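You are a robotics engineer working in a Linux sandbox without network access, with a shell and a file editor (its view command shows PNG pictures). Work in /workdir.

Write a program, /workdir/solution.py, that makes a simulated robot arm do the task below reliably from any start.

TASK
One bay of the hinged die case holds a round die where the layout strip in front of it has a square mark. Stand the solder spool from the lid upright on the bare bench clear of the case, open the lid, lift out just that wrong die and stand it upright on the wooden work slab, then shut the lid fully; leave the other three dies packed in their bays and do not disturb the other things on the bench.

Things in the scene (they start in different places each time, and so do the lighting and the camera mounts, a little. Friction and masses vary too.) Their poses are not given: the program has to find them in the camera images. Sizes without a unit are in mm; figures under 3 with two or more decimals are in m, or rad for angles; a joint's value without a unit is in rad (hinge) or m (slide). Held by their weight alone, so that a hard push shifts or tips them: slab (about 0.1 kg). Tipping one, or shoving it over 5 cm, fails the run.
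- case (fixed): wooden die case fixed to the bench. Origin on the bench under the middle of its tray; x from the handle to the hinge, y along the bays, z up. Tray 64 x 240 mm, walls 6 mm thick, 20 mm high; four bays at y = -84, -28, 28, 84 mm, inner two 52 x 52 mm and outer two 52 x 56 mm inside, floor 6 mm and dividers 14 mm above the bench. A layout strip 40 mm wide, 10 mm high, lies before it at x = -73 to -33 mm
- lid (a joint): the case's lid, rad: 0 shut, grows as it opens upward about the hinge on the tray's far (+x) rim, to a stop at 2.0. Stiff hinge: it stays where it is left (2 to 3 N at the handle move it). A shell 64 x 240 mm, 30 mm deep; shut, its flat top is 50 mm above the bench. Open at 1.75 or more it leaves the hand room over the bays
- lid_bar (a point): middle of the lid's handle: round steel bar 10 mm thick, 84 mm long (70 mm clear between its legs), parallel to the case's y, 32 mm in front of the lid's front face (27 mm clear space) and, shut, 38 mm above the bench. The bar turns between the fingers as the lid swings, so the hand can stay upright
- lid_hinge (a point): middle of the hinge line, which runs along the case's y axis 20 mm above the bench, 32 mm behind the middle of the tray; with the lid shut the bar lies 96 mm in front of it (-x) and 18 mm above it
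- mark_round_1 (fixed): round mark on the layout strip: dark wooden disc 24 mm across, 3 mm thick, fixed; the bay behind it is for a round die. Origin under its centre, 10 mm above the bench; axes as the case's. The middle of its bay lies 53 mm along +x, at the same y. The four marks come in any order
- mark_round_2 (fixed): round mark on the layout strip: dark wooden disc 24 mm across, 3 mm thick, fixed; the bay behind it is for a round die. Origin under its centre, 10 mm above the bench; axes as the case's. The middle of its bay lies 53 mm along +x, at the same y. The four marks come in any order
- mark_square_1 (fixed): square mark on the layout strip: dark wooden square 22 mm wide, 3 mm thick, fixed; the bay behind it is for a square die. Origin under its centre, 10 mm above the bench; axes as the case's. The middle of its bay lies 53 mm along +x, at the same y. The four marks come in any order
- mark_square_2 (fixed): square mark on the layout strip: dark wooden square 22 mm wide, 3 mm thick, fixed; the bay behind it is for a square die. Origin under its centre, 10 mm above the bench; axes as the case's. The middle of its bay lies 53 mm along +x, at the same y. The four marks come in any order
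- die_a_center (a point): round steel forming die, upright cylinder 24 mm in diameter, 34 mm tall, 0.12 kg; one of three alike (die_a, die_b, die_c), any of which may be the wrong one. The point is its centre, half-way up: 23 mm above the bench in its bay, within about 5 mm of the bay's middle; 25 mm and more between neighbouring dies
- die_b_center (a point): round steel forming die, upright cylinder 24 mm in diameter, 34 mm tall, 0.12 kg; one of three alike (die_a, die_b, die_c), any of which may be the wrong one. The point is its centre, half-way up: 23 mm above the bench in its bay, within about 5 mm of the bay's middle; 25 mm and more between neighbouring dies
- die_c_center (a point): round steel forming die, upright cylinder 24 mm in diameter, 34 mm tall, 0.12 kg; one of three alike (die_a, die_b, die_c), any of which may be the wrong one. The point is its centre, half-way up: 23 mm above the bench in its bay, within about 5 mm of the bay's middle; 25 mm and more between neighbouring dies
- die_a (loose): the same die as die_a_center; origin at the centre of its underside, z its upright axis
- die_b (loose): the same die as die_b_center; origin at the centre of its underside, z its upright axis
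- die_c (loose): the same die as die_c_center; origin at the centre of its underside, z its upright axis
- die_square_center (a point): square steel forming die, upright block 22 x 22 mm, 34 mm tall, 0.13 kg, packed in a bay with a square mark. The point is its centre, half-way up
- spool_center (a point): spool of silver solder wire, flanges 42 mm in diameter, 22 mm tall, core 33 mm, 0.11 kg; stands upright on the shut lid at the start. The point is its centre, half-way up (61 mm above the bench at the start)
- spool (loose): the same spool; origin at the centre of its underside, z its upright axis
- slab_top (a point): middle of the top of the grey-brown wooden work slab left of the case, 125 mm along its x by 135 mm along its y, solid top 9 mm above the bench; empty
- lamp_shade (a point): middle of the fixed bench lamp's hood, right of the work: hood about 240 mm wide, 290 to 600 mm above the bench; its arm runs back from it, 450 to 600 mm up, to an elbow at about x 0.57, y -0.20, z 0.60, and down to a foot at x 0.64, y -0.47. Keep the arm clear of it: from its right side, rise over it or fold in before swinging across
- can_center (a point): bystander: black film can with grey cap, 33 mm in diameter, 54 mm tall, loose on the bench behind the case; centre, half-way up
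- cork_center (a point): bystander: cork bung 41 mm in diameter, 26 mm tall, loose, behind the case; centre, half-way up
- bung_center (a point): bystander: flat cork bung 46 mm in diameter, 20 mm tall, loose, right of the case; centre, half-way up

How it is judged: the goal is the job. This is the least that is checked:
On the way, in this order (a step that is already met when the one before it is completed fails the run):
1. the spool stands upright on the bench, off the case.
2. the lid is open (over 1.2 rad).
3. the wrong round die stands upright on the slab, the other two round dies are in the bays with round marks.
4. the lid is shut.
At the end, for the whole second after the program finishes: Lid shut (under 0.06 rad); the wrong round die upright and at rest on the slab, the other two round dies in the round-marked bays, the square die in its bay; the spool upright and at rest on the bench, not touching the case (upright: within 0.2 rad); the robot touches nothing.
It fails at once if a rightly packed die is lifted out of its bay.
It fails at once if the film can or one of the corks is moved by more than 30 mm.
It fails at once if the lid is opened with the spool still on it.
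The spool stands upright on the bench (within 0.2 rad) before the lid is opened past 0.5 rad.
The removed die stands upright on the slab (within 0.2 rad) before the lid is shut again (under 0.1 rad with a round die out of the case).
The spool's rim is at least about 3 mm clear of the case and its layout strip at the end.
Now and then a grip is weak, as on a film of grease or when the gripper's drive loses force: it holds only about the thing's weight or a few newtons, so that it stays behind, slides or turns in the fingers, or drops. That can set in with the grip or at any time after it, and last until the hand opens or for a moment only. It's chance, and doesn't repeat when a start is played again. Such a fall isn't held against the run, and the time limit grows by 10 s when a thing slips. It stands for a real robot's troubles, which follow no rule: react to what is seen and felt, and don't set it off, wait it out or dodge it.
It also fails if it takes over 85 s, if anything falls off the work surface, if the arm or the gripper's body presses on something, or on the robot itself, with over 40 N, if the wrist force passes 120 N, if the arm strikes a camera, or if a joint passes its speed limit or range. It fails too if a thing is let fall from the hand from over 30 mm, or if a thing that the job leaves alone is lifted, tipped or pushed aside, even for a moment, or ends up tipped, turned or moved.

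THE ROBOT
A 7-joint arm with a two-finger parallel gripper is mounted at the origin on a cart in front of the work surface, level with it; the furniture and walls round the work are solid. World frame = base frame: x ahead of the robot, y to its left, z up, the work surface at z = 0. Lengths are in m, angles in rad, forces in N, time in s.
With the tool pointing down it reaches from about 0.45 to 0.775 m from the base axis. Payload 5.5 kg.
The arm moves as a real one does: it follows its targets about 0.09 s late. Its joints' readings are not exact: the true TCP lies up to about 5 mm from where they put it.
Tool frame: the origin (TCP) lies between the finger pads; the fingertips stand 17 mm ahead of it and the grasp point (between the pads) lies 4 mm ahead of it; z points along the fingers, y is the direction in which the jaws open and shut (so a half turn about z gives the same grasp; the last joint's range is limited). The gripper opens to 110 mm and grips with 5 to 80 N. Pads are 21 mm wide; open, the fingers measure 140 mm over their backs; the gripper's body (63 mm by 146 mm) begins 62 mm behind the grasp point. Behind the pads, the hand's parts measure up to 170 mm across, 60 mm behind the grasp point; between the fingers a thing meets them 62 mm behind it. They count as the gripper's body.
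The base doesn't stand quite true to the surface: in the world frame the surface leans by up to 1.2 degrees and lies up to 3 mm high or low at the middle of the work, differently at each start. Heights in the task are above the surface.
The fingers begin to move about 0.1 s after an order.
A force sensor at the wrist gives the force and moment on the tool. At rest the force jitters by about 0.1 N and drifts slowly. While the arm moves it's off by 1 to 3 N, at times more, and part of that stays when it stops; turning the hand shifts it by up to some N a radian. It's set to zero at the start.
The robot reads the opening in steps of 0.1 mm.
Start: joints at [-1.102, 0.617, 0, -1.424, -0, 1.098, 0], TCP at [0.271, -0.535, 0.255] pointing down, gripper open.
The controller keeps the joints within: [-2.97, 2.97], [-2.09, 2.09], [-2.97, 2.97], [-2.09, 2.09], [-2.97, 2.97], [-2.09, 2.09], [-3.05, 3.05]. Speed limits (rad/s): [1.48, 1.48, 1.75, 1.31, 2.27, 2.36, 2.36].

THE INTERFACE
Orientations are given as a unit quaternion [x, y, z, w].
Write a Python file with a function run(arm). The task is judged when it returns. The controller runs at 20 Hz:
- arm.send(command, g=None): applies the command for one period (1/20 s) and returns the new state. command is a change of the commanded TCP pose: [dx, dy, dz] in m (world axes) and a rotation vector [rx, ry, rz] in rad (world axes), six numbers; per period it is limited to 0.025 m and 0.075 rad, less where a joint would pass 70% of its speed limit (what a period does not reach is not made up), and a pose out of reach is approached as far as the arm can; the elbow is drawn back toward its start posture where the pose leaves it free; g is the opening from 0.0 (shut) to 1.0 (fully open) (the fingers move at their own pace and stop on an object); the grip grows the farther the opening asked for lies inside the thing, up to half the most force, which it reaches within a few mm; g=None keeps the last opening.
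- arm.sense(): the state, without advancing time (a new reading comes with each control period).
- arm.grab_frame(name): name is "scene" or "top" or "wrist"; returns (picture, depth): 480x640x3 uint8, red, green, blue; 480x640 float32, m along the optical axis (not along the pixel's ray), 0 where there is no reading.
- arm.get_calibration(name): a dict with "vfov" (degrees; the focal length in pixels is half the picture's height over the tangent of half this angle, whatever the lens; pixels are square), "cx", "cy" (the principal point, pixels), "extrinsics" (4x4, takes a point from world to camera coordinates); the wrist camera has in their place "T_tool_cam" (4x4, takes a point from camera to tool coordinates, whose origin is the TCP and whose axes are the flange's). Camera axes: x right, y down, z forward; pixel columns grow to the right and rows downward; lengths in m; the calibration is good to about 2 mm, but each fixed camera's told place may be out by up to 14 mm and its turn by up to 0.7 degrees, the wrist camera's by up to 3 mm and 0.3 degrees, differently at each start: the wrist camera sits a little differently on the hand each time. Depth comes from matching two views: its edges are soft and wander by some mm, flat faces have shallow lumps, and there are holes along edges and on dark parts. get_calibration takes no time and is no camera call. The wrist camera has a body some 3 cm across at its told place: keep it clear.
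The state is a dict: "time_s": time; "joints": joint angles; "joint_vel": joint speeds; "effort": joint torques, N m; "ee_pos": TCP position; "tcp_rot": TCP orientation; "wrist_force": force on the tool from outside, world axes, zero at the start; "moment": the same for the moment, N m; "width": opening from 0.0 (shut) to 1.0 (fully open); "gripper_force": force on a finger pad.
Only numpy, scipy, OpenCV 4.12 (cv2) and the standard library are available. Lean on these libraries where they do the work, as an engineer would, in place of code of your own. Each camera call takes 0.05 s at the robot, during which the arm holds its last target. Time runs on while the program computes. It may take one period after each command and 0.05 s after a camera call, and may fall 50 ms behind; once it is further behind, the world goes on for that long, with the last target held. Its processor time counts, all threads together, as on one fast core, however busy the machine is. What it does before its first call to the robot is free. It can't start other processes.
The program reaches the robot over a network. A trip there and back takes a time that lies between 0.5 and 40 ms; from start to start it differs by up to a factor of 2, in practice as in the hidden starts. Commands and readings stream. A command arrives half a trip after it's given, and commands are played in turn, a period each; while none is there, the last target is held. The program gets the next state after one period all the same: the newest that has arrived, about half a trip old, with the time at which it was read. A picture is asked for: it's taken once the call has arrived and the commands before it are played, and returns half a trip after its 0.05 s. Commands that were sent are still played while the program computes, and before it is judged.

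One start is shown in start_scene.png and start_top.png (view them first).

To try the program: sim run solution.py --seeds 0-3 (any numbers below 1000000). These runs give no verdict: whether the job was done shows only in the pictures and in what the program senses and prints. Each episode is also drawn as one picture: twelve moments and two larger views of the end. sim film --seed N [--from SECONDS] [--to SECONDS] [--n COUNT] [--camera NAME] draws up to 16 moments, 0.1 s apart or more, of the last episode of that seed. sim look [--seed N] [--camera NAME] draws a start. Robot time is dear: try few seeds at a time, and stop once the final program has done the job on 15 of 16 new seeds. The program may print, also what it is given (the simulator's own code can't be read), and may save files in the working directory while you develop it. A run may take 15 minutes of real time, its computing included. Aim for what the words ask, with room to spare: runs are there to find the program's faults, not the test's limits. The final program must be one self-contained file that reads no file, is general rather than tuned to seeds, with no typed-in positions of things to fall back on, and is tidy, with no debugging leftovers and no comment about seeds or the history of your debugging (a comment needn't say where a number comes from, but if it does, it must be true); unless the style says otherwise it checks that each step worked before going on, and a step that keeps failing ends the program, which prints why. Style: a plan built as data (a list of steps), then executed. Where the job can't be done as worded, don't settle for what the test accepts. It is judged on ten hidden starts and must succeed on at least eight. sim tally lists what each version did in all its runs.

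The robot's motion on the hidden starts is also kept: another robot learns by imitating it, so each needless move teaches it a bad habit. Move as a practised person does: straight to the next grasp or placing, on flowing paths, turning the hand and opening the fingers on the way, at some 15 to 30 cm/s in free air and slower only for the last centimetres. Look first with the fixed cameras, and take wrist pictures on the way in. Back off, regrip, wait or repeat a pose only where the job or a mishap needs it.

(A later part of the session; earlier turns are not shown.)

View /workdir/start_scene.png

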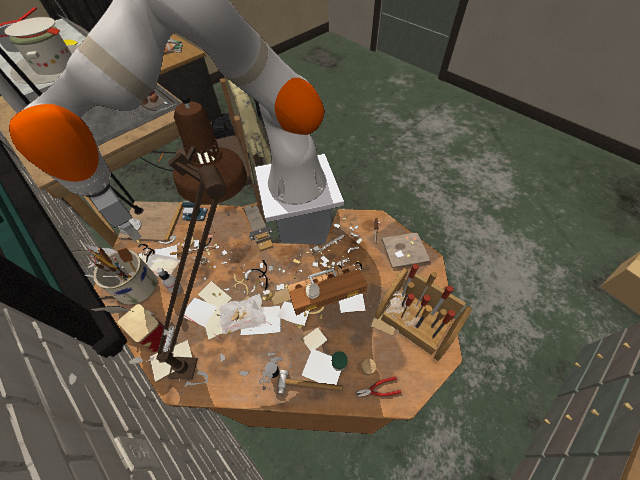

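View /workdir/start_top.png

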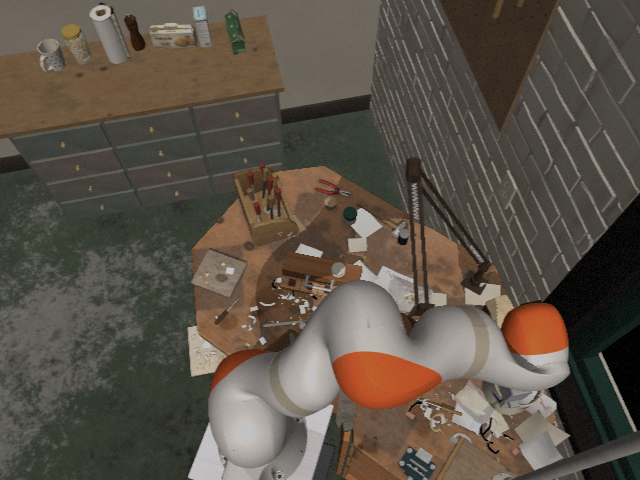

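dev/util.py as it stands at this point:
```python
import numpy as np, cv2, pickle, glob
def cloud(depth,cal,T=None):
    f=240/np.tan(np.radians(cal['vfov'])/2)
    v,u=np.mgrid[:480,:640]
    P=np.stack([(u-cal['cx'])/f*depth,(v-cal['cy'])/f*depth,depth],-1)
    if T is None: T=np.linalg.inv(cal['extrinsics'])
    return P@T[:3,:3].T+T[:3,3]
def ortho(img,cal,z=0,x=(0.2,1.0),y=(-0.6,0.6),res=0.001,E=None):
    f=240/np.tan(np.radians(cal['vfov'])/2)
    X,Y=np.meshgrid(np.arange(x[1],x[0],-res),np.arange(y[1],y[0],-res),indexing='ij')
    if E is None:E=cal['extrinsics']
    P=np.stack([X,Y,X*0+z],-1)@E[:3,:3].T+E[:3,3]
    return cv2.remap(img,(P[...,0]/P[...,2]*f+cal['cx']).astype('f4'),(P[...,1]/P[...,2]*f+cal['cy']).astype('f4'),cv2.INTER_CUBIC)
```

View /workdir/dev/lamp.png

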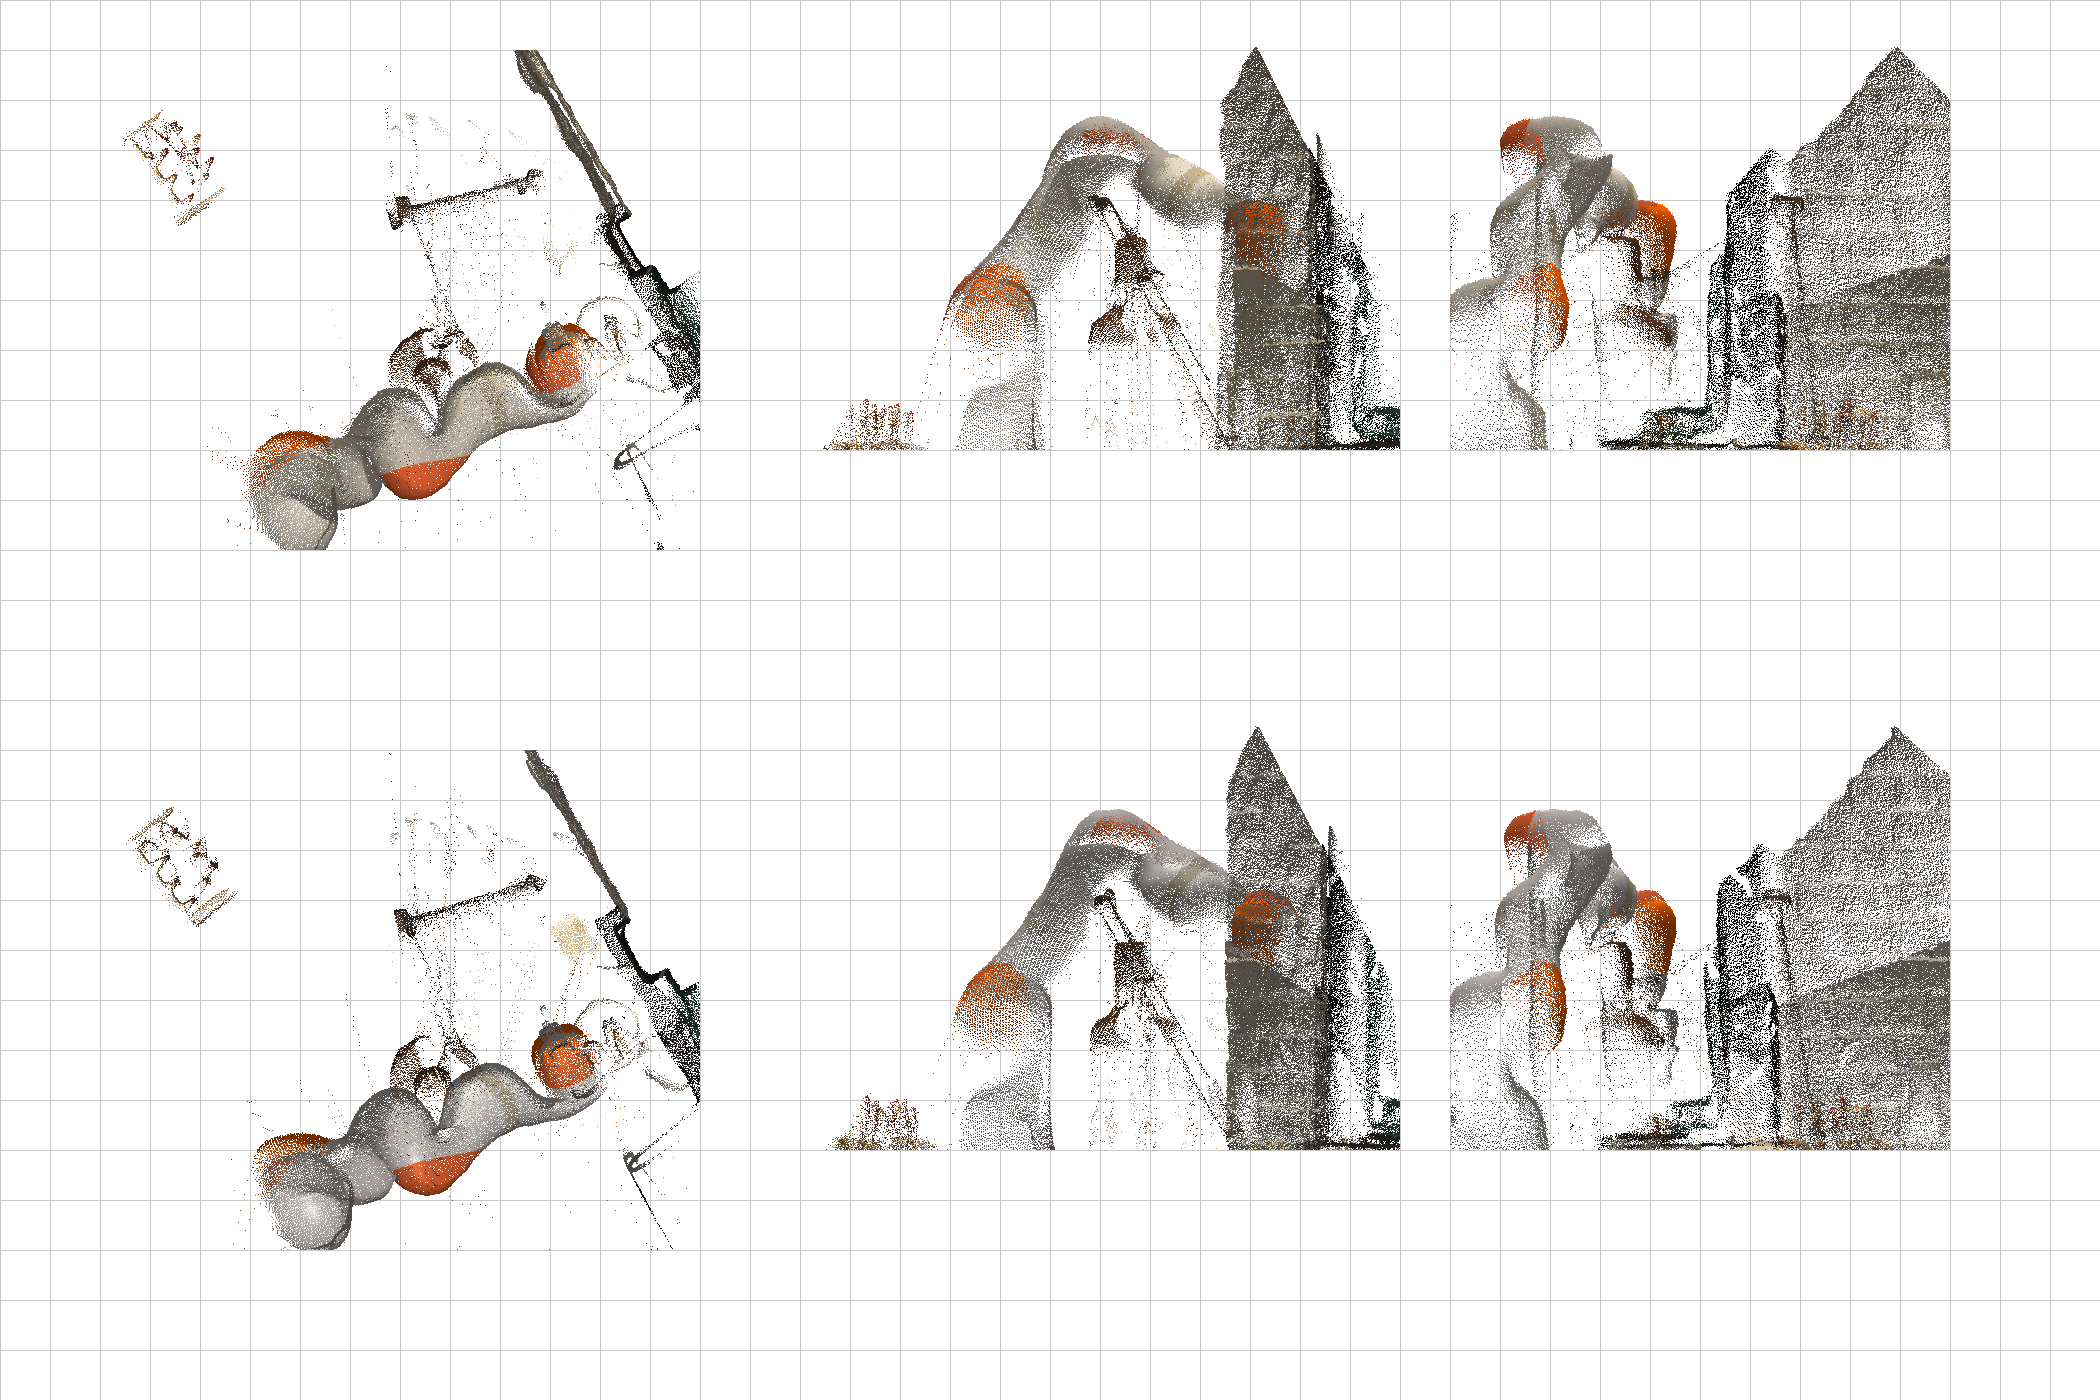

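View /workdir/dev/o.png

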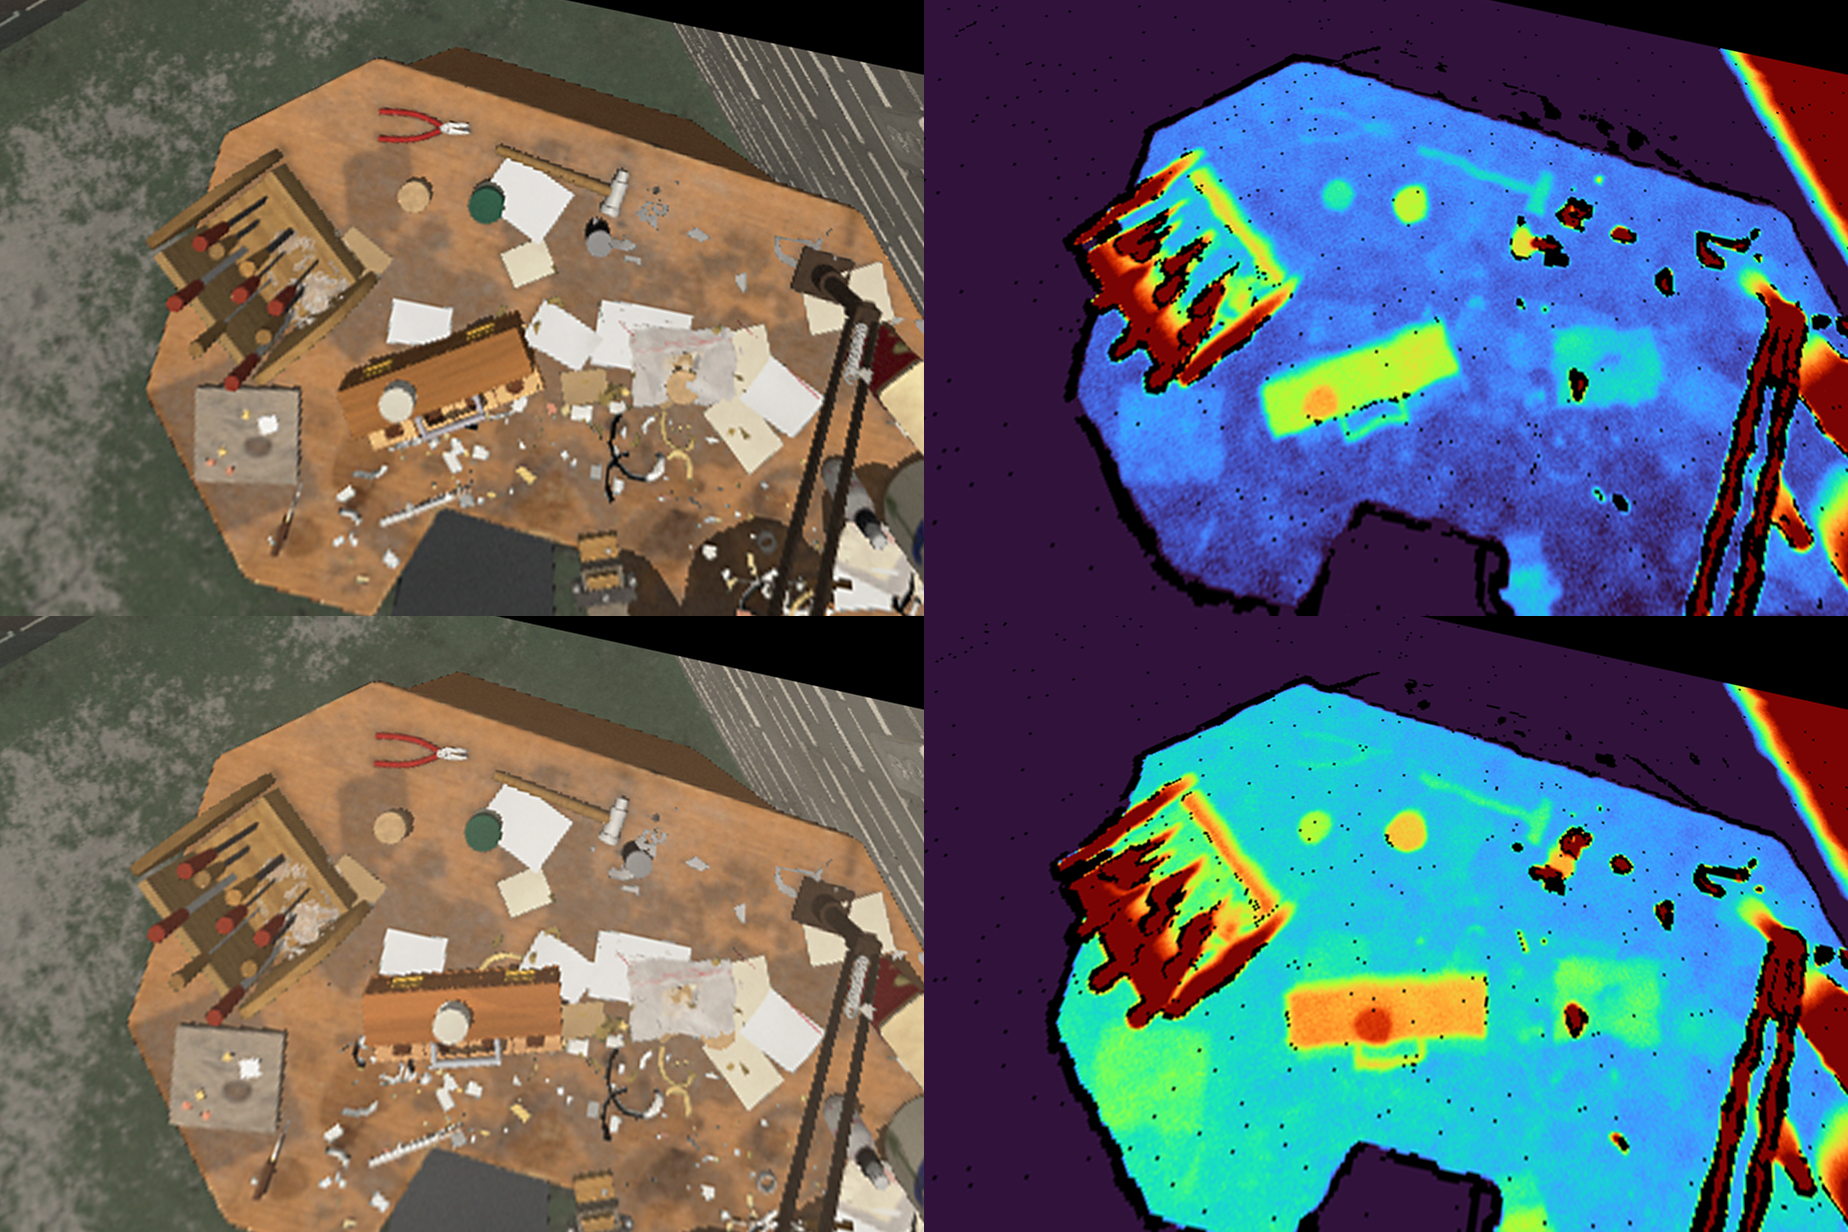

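```bash
cd /workdir/dev; cat > rec.py <<'E'

import pickle as _pk, os as _os, time as _tm, traceback as _tb
class _Rec:
    def __init__(s,a): s.a=a; s.log=[]; s.frames=[]; s.cal={n:a.get_calibration(n) for n in ('scene','top','wrist')}
    def send(s,c,g=None):
        r=s.a.send(c,g); s.log.append((np.array(c),g,r)); return r
    def sense(s): return s.a.sense()
    def get_calibration(s,n): return s.a.get_calibration(n)
    def grab_frame(s,n):
        b=s.a.sense(); f=s.a.grab_frame(n); s.frames.append((n,f,b,s.a.sense(),len(s.log))); return f
_run=run
def run(arm):
    r=_Rec(arm)
    try: _run(r)
    except Exception: print(_tb.format_exc())
    finally:
        tag='%04d'%(int(abs(r.cal['scene']['extrinsics'][0,3])*1e6)%10000)
        print('log',tag)
        _pk.dump(dict(log=r.log,frames=r.frames,cal=r.cal),open('/workdir/dev/log_%s.pkl'%tag,'wb'))
E
cat > ex.py <<'E'
import numpy as np
from scipy.spatial.transform import Rotation as R
def run(arm):
    s=arm.sense(); arm.grab_frame('scene'); arm.grab_frame('wrist')
    cur=np.r_[s['ee_pos'],-1.102]; goal=cur.copy(); st=[]
    def add(p,T):
        nonlocal goal
        p=np.array(p,float); st.append([p-goal,T,0.]); goal=p
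    def step(g=None):
        nonlocal cur
        for k in st:k[2]+=.05
        f=lambda u:u-np.sin(2*np.pi*u)/2/np.pi*0.6 if 0 else u*u*(3-2*u)
        p=goal-sum(d*(1-f(min(1,t/T))) for d,T,t in st)
        d=p-cur;cur=p
        return arm.send([d[0],d[1],d[2],0,0,d[3]],g)
    def go(p,T,ov=0,g=None):
        add(p,T)
        for i in range(round((T-ov)/.05)): step(g)
    def rest():
        for i in range(6): s=step()
        print(np.round(s['ee_pos']-cur[:3],4),np.round(s['joints'],2),np.round(s['wrist_force'],1))
    go([.25,-.48,.65,-1.102],2.2,.7)
    go([.50,.04,.65,-1.3],2.8,.6)
    go([.52,.07,.40,-1.3],1.6); rest(); arm.grab_frame('wrist')
    go([.52,.07,.14,-1.3],2.0,1.0);arm.grab_frame('wrist')
    for i in range(10):step()
    arm.grab_frame('wrist')
    for i in range(10):step()
    rest(); arm.grab_frame('wrist')
    go([.46,.05,.13,-1.3],.6,g=.22); rest(); rest(); arm.grab_frame('wrist')
    go([.50,.07,.15,0.25],1.8,g=.32); rest(); arm.grab_frame('wrist')
    go([.42,.28,.15,0.25],1.5,.75,g=1.); arm.grab_frame('wrist')
    for i in range(15):step()
    rest(); arm.grab_frame('wrist');arm.grab_frame('scene');arm.grab_frame('top')
E
cat ex.py rec.py > t.py; cd ..; sim run dev/t.py --seeds 0 --film
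```

```text
seed 0: ran (15.01 s)
  peaks (forces smoothed over 0.04 s; joint_speed as a share of its limit): {'wrist_N': 4.29, 'joint_speed': 0.47}
  printed:
    [-0.  0. -0.] [ 0.01  0.33  0.16 -1.47 -0.06  1.34  1.48] [ 1.4 -0.5 -0.1]
    [-0.  0. -0.] [ 0.09  0.64  0.06 -1.75 -0.05  0.76  1.48] [ 1.5 -0.3 -0.1]
    [-0.  0. -0.] [ 0.07  0.56  0.04 -1.94 -0.04  0.64  1.44] [ 1.2 -0.5 -0.1]
    [-0.  0.  0.] [ 0.08  0.56  0.04 -1.94 -0.04  0.64  1.44] [ 1.1 -0.5 -0. ]
    [-0.  0. -0.] [-0.1   0.61  0.31 -1.81 -0.26  0.76  0.09] [-9.  -4.3 -0.5]
    [-0.  0. -0.] [ 0.44  0.59  0.19 -1.81 -0.15  0.75  0.46] [-8.9 -4.6 -0.2]
    log 1455
seed 0 drawn, picture: /workdir/pics/film_5_0.png
1 run
```

View /workdir/pics/film_5_0.png

```bash
cd /workdir/dev; cat >> util.py <<'E'
from scipy.spatial.transform import Rotation as R
def pose(s):
    T=np.eye(4);T[:3,:3]=R.from_quat(s['tcp_rot']).as_matrix();T[:3,3]=s['ee_pos'];return T
def hcol(z,dp,lo=-0.01,hi=0.08):
    h=cv2.applyColorMap(np.clip((z-lo)/(hi-lo)*255,0,255).astype('u1'),cv2.COLORMAP_TURBO); h[dp==0]=0;return h
def grid(ims,n):
    while len(ims)%n: ims.append(ims[0]*0)
    return np.vstack([np.hstack(ims[i:i+n]) for i in range(0,len(ims),n)])
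E
cat > v3.py <<'E'
from util import *
import sys
d=pickle.load(open(f'log_{sys.argv[1]}.pkl','rb'));c=d['cal']['wrist']
ims=[]
for n,(im,dp),b,a,k in d['frames']:
    print(n,b['time_s'],a['time_s'],b['ee_pos'].round(4),a['ee_pos'].round(4),a['width'])
    if n!='wrist':continue
    P=cloud(dp,c,pose(a)@c['T_tool_cam'])
    ims+= [im[...,::-1],hcol(P[...,2],dp)]
cv2.imwrite('w.png',grid(ims[2:],4))
E
python3 v3.py 1455
python3 - <<'E'
import pickle,numpy as np
d=pickle.load(open('log_1455.pkl','rb'))
c=np.cumsum([l[0] for l in d['log']],0)[:,:3]+d['frames'][0][2]['ee_pos']
for i in list(range(0,110,4))+list(range(110,280,3)):
    if i>=len(c):break
    s=d['log'][i][2];print(i,s['time_s'],c[i].round(4),(s['ee_pos']-c[i]).round(4),d['log'][i][0][:3].round(4),s['wrist_force'].round(1),round(s['width']*110,1))
E
```

View /workdir/dev/w.png

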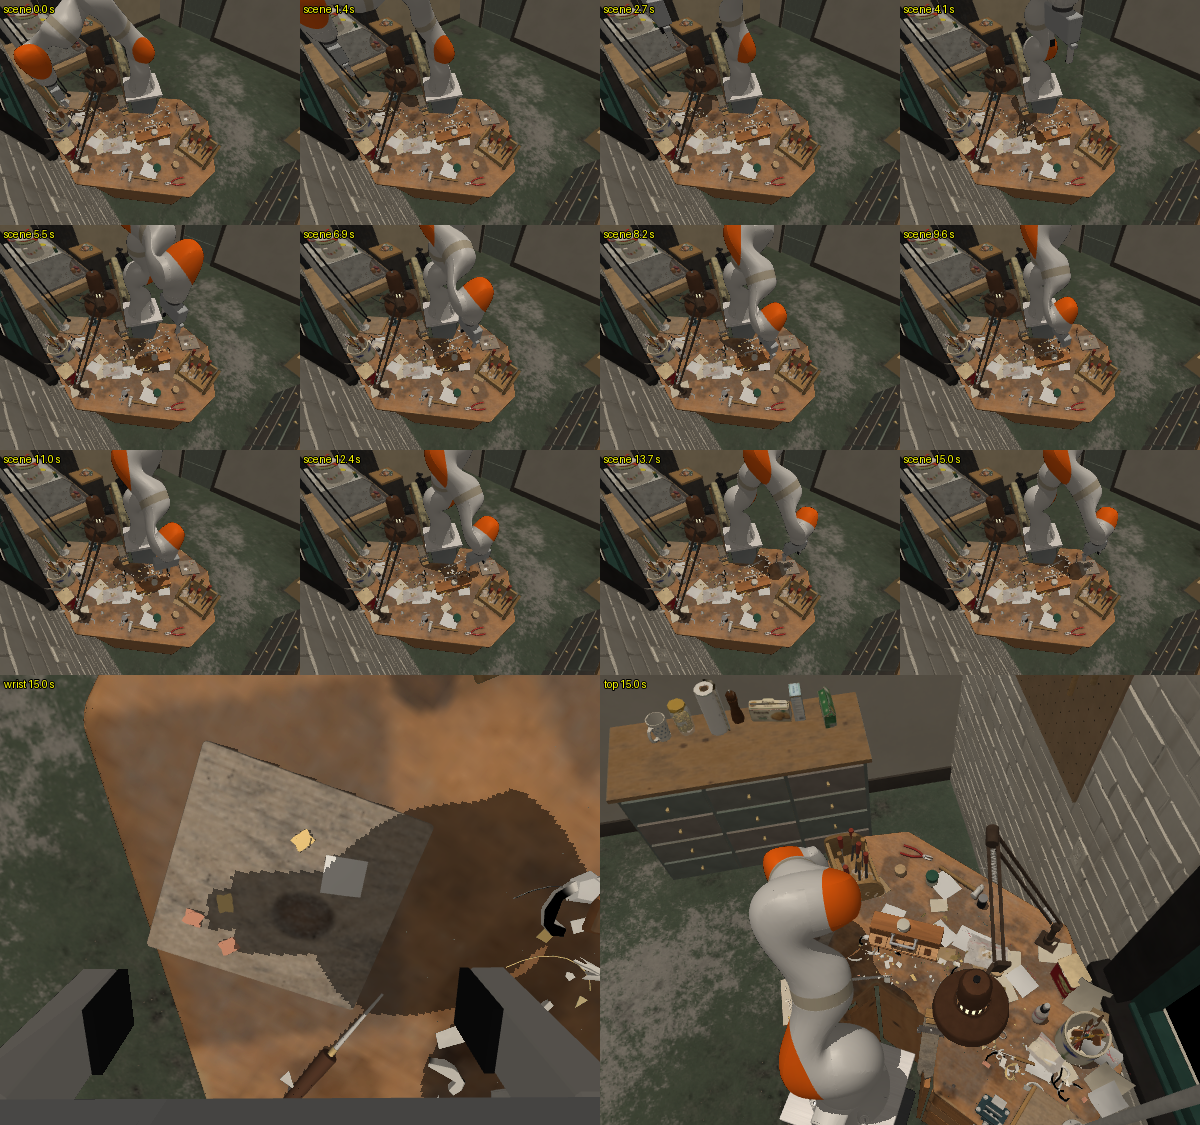

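```text
scene 0.0 0.0583 [ 0.2711 -0.5353  0.2545] [ 0.2711 -0.5353  0.2545] 1.0005067873303166
wrist 0.0583 0.1083 [ 0.2711 -0.5353  0.2545] [ 0.2711 -0.5353  0.2545] 1.0005067873303166
wrist 5.7083 5.775 [0.52 0.07 0.4 ] [0.52 0.07 0.4 ] 1.0005067873303166
wrist 6.775 6.8333 [0.5201 0.07   0.2879] [0.52   0.07   0.2772] 1.0005067873303166
wrist 7.3333 7.4 [0.52   0.07   0.1951] [0.5199 0.07   0.1854] 1.0005067873303166
wrist 8.2 8.2583 [0.52 0.07 0.14] [0.52 0.07 0.14] 1.0005067873303166
wrist 9.4583 9.5167 [0.46 0.05 0.13] [0.46 0.05 0.13] 0.21965610859728504
wrist 11.6167 11.675 [0.5  0.07 0.15] [0.5  0.07 0.15] 0.32010859728506785
wrist 12.425 12.4833 [0.4674 0.1558 0.15  ] [0.463  0.1674 0.15  ] 1.0005067873303166
wrist 13.5333 13.5917 [0.42 0.28 0.15] [0.42 0.28 0.15] 1.0005067873303166
scene 13.5917 13.65 [0.42 0.28 0.15] [0.42 0.28 0.15] 1.0005067873303166
top 13.65 13.7083 [0.42 0.28 0.15] [0.42 0.28 0.15] 1.0005067873303166
0 0.1583 [ 0.2711 -0.5352  0.2551] [ 0.     -0.0001 -0.0006] [-0.      0.0001  0.0006] [-0.1  0.1 -0.4] 110.1
4 0.3583 [ 0.2703 -0.5333  0.2687] [ 0.0004 -0.001  -0.0079] [-0.0003  0.0007  0.0049] [-0.3  0.1 -1. ] 110.1
8 0.5583 [ 0.2688 -0.5293  0.2974] [ 0.0007 -0.002  -0.0146] [-0.0004  0.0012  0.0084] [-0.6  0.4 -1.5] 110.1
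12 0.7583 [ 0.2667 -0.5237  0.3377] [ 0.001  -0.0028 -0.0196] [-0.0006  0.0015  0.011 ] [-1.3 -0.7 -0.5] 110.1
16 0.9583 [ 0.2641 -0.5169  0.386 ] [ 0.0013 -0.0033 -0.0229] [-0.0007  0.0018  0.0126] [-0.7 -0.3 -0.9] 110.1
20 1.1583 [ 0.2613 -0.5095  0.4388] [ 0.0014 -0.0036 -0.0247] [-0.0007  0.0019  0.0134] [ 0.1  0.  -0.3] 110.1
24 1.3583 [ 0.2584 -0.502   0.4925] [ 0.0014 -0.0036 -0.0247] [-0.0007  0.0019  0.0133] [-0.3  1.3 -0.9] 110.1
28 1.5583 [ 0.2557 -0.4949  0.5435] [ 0.0013 -0.0034 -0.0231] [-0.0007  0.0017  0.0123] [-0.8  0.6  0.1] 110.1
32 1.7583 [ 0.2554 -0.4843  0.5882] [-0.0004 -0.0062 -0.0199] [0.0006 0.0038 0.0104] [-0.7 -0.3 -0.6] 110.1
36 1.9583 [ 0.2622 -0.4614  0.6232] [-0.0037 -0.0118 -0.0151] [0.0023 0.0068 0.0076] [-0.  -1.1  0.3] 110.1
40 2.1583 [ 0.2754 -0.4284  0.6447] [-0.0066 -0.0161 -0.0086] [0.0039 0.009  0.0039] [-0.8 -0.3  0.4] 110.1
44 2.3583 [ 0.2942 -0.3881  0.65  ] [-0.009  -0.0193 -0.001 ] [0.0051 0.0107 0.    ] [-0.7 -0.2  0.3] 110.1
48 2.5583 [ 0.3168 -0.341   0.65  ] [-0.0106 -0.0224  0.    ] [0.0059 0.0123 0.    ] [-0.  -0.4  0.3] 110.1
52 2.7583 [ 0.3419 -0.2889  0.65  ] [-0.0115 -0.0245  0.0001] [0.0064 0.0134 0.    ] [ 1.   0.6 -1. ] 110.1
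56 2.9583 [ 0.3683 -0.2339  0.65  ] [-0.012  -0.0257  0.    ] [0.0067 0.0139 0.    ] [ 0.1 -0.2  0.4] 110.1
60 3.1583 [ 0.395  -0.1784  0.65  ] [-0.0121 -0.0257  0.    ] [0.0066 0.0138 0.    ] [ 0.3 -0.2 -0.8] 110.1
64 3.3583 [ 0.4209 -0.1245  0.65  ] [-0.0116 -0.0248  0.    ] [0.0063 0.0132 0.    ] [ 0.5 -1.  -0.5] 110.1
68 3.5583 [ 0.4449 -0.0747  0.65  ] [-0.0107 -0.0227  0.    ] [0.0058 0.012  0.    ] [ 1.5 -1.1 -0.6] 110.1
72 3.7583 [ 0.4658 -0.0311  0.65  ] [-0.0092 -0.0196  0.    ] [0.0049 0.0102 0.    ] [1.6 0.  0.3] 110.1
76 3.9583 [0.4832 0.0048 0.6438] [-0.0076 -0.0159  0.0047] [ 0.004   0.0083 -0.0034] [1.1 0.5 0.9] 110.1
80 4.1583 [0.4968 0.032  0.6193] [-0.0058 -0.0117  0.0128] [ 0.003   0.0058 -0.0076] [ 1.6 -0.8  0.6] 110.1
84 4.3583 [0.5052 0.0477 0.5817] [-0.0032 -0.006   0.0183] [ 0.0015  0.0027 -0.0103] [ 1.5  0.4 -0.2] 110.1
88 4.5583 [0.5091 0.0536 0.5367] [-0.0016 -0.0025  0.0212] [ 0.0009  0.0014 -0.0116] [ 1.8  0.6 -0.5] 110.1
92 4.7583 [0.5128 0.0592 0.4903] [-0.0015 -0.0025  0.0214] [ 0.0009  0.0014 -0.0114] [ 1.3 -0.9 -0.3] 110.1
96 4.9583 [0.5161 0.0642 0.4482] [-0.0014 -0.0022  0.0187] [ 0.0008  0.0012 -0.0098] [ 1.2 -0.3 -0.4] 110.1
100 5.1583 [0.5187 0.068  0.4164] [-0.0011 -0.0016  0.0134] [ 0.0005  0.0008 -0.0067] [ 0.3 -0.8 -1.8] 110.1
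104 5.3583 [0.5199 0.0699 0.4007] [-0.0005 -0.0006  0.0054] [ 0.0002  0.0003 -0.0021] [ 1.3  0.1 -1. ] 110.1
108 5.5583 [0.52 0.07 0.4 ] [-0.      0.      0.0001] [0. 0. 0.] [ 1.5 -0.5 -0.2] 110.1
110 5.6583 [0.52 0.07 0.4 ] [-0.  0. -0.] [0. 0. 0.] [ 1.5 -0.4 -0.2] 110.1
113 5.875 [0.52   0.07   0.3981] [0.     0.     0.0017] [ 0.      0.     -0.0014] [ 1.4 -0.6  0.6] 110.1
116 6.025 [0.52   0.07   0.3888] [0.     0.     0.0062] [ 0.      0.     -0.0039] [1.2 0.1 0.9] 110.1
119 6.175 [0.52  0.07  0.373] [0.0001 0.     0.0102] [ 0.      0.     -0.0059] [ 1.1 -0.4  1.3] 110.1
122 6.325 [0.52   0.07   0.3518] [0.0001 0.     0.0133] [ 0.      0.     -0.0075] [ 0.8 -0.5  1.2] 110.1
125 6.475 [0.52   0.07   0.3267] [0.0001 0.     0.0157] [ 0.      0.     -0.0087] [ 0.9 -0.   0.7] 110.1
128 6.625 [0.52  0.07  0.299] [0.0001 0.     0.0172] [ 0.      0.     -0.0094] [ 0.8 -0.3  0.4] 110.1
131 6.775 [0.52 0.07 0.27] [0.0001 0.     0.0179] [ 0.      0.     -0.0097] [ 0.9 -0.5 -0.1] 110.1
134 6.9833 [0.52  0.07  0.241] [0.0002 0.     0.0173] [ 0.      0.     -0.0096] [ 1.3 -0.1  1.1] 110.1
137 7.1333 [0.52   0.07   0.2133] [0.0001 0.     0.0169] [ 0.     0.    -0.009] [0.9 0.  0.5] 110.1
140 7.2833 [0.52   0.07   0.1882] [0.     0.     0.0152] [ 0.     0.    -0.008] [ 1.6 -0.4 -0.6] 110.1
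143 7.5 [0.52  0.07  0.167] [0.     0.     0.0109] [ 0.      0.     -0.0065] [ 1.7 -0.   2. ] 110.1
146 7.65 [0.52   0.07   0.1512] [0.     0.     0.0094] [ 0.      0.     -0.0046] [ 1.1 -0.5 -0.8] 110.1
149 7.8 [0.52   0.07   0.1419] [-0.0001  0.      0.0052] [ 0.      0.     -0.0023] [ 1.5  0.1 -0.9] 110.1
152 7.95 [0.52 0.07 0.14] [-0.0001  0.      0.0007] [0. 0. 0.] [ 1.3 -0.2 -0.8] 110.1
155 8.1 [0.52 0.07 0.14] [-0.  0.  0.] [0. 0. 0.] [ 1.6 -0.   0.1] 110.1
158 8.3083 [0.5188 0.0696 0.1398] [0.0011 0.0004 0.0002] [-0.0012 -0.0004 -0.0002] [ 1.9 -0.1  0.1] 110.1
161 8.4583 [0.5044 0.0648 0.1374] [0.0097 0.0033 0.0016] [-0.0062 -0.0021 -0.001 ] [2.8 0.4 0.4] 87.2
164 8.6083 [0.4826 0.0575 0.1338] [0.0136 0.0045 0.0022] [-0.0074 -0.0025 -0.0012] [ 1.7 -0.9 -0.8] 32.6
167 8.7583 [0.4644 0.0515 0.1307] [0.0105 0.0035 0.0017] [-0.0049 -0.0016 -0.0008] [ 1.5 -0.3 -0.3] 24.6
170 8.9083 [0.46 0.05 0.13] [0.0017 0.0006 0.0003] [0. 0. 0.] [-0.3 -1.1 -0.4] 24.2
173 9.0583 [0.46 0.05 0.13] [0. 0. 0.] [0. 0. 0.] [ 0.9 -0.5 -0.1] 24.2
176 9.2083 [0.46 0.05 0.13] [-0.  0. -0.] [0. 0. 0.] [ 0.9 -0.7 -0.1] 24.2
179 9.3583 [0.46 0.05 0.13] [-0.  0. -0.] [0. 0. 0.] [ 1.  -0.5 -0.2] 24.2
182 9.5667 [0.4601 0.05   0.13  ] [-0.0001 -0.     -0.0001] [0.0001 0.     0.    ] [ 1.1 -0.6  0. ] 24.2
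185 9.7167 [0.4614 0.0507 0.1307] [-0.0009 -0.0004 -0.0005] [0.0006 0.0003 0.0003] [ 0.7 -0.8 -0.5] 33.3
188 9.8667 [0.4639 0.052  0.132 ] [-0.0017 -0.0008 -0.0008] [0.001  0.0005 0.0005] [ 0.3 -0.2 -0.4] 35.1
191 10.0167 [0.4675 0.0538 0.1338] [-0.0023 -0.0011 -0.0012] [0.0013 0.0006 0.0006] [-1.   0.5 -0.9] 35.2
194 10.1667 [0.4719 0.0559 0.1359] [-0.0027 -0.0013 -0.0014] [0.0015 0.0008 0.0008] [-1.7  0.8 -0.6] 35.2
197 10.3167 [0.4767 0.0583 0.1383] [-0.003  -0.0015 -0.0015] [0.0016 0.0008 0.0008] [-2.9 -0.5 -0.2] 35.2
200 10.4667 [0.4817 0.0608 0.1408] [-0.0031 -0.0015 -0.0016] [0.0017 0.0008 0.0008] [-3.5  0.4 -0.3] 35.2
203 10.6167 [0.4866 0.0633 0.1433] [-0.003  -0.0015 -0.0015] [0.0016 0.0008 0.0008] [-5.3 -1.3 -0. ] 35.2
206 10.7667 [0.4911 0.0655 0.1455] [-0.0028 -0.0014 -0.0014] [0.0014 0.0007 0.0007] [-7.2 -1.9  0.2] 35.2
209 10.9167 [0.495  0.0675 0.1475] [-0.0023 -0.0012 -0.0012] [0.0012 0.0006 0.0006] [-6.9 -2.8 -0.4] 35.2
212 11.0667 [0.4979 0.0689 0.1489] [-0.0018 -0.0009 -0.0009] [0.0009 0.0004 0.0004] [-7.9 -3.3 -0.4] 35.2
215 11.2167 [0.4996 0.0698 0.1498] [-0.001  -0.0005 -0.0005] [0.0004 0.0002 0.0002] [-9.  -3.7 -1. ] 35.2
218 11.3667 [0.5  0.07 0.15] [-0.0002 -0.0001 -0.0001] [0. 0. 0.] [-9.  -4.4 -0.1] 35.2
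221 11.5167 [0.5  0.07 0.15] [-0.  0. -0.] [0. 0. 0.] [-8.9 -4.3 -0.3] 35.2
224 11.725 [0.4997 0.0707 0.15  ] [ 0.0002 -0.0006 -0.    ] [-0.0003  0.0007  0.    ] [-8.8 -4.7 -0.2] 35.2
227 11.875 [0.4961 0.0802 0.15  ] [ 0.0025 -0.0066 -0.    ] [-0.0016  0.0043  0.    ] [-8.3 -6.  -0.4] 58.0
230 12.025 [0.489 0.099 0.15 ] [ 0.0046 -0.0121 -0.    ] [-0.0027  0.0071  0.    ] [-8.2 -6.2 -0.6] 105.2
233 12.175 [0.4793 0.1244 0.15  ] [ 0.0062 -0.016  -0.    ] [-0.0035  0.0091  0.    ] [-8.2 -5.2 -0.8] 109.8
236 12.325 [0.468  0.1541 0.15  ] [ 0.0071 -0.0185 -0.    ] [-0.0039  0.0102  0.    ] [-8.6 -4.2 -0. ] 110.1
239 12.5333 [0.456  0.1855 0.15  ] [ 0.0047 -0.0123  0.    ] [-0.004   0.0105  0.    ] [-8.2 -4.6  0.1] 110.1
242 12.6833 [0.4444 0.216  0.15  ] [ 0.0072 -0.0185 -0.    ] [-0.0038  0.0099  0.    ] [-8.9 -5.1 -0.3] 110.1
245 12.8333 [0.434  0.2432 0.15  ] [ 0.0064 -0.0164 -0.    ] [-0.0032  0.0085  0.    ] [-9.2 -4.1  0.5] 110.1
248 12.9833 [0.4259 0.2644 0.15  ] [ 0.0049 -0.0126  0.    ] [-0.0024  0.0063  0.    ] [-8.8 -4.1  0.1] 110.1
251 13.1333 [0.421  0.2773 0.15  ] [ 0.0028 -0.0072 -0.    ] [-0.0012  0.0032  0.    ] [-9.1 -3.5  0.3] 110.1
254 13.2833 [0.42 0.28 0.15] [ 0.0004 -0.001  -0.    ] [0. 0. 0.] [-9.2 -4.  -0.4] 110.1
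257 13.4333 [0.42 0.28 0.15] [-0.  0. -0.] [0. 0. 0.] [-9.2 -4.6  0. ] 110.1
```

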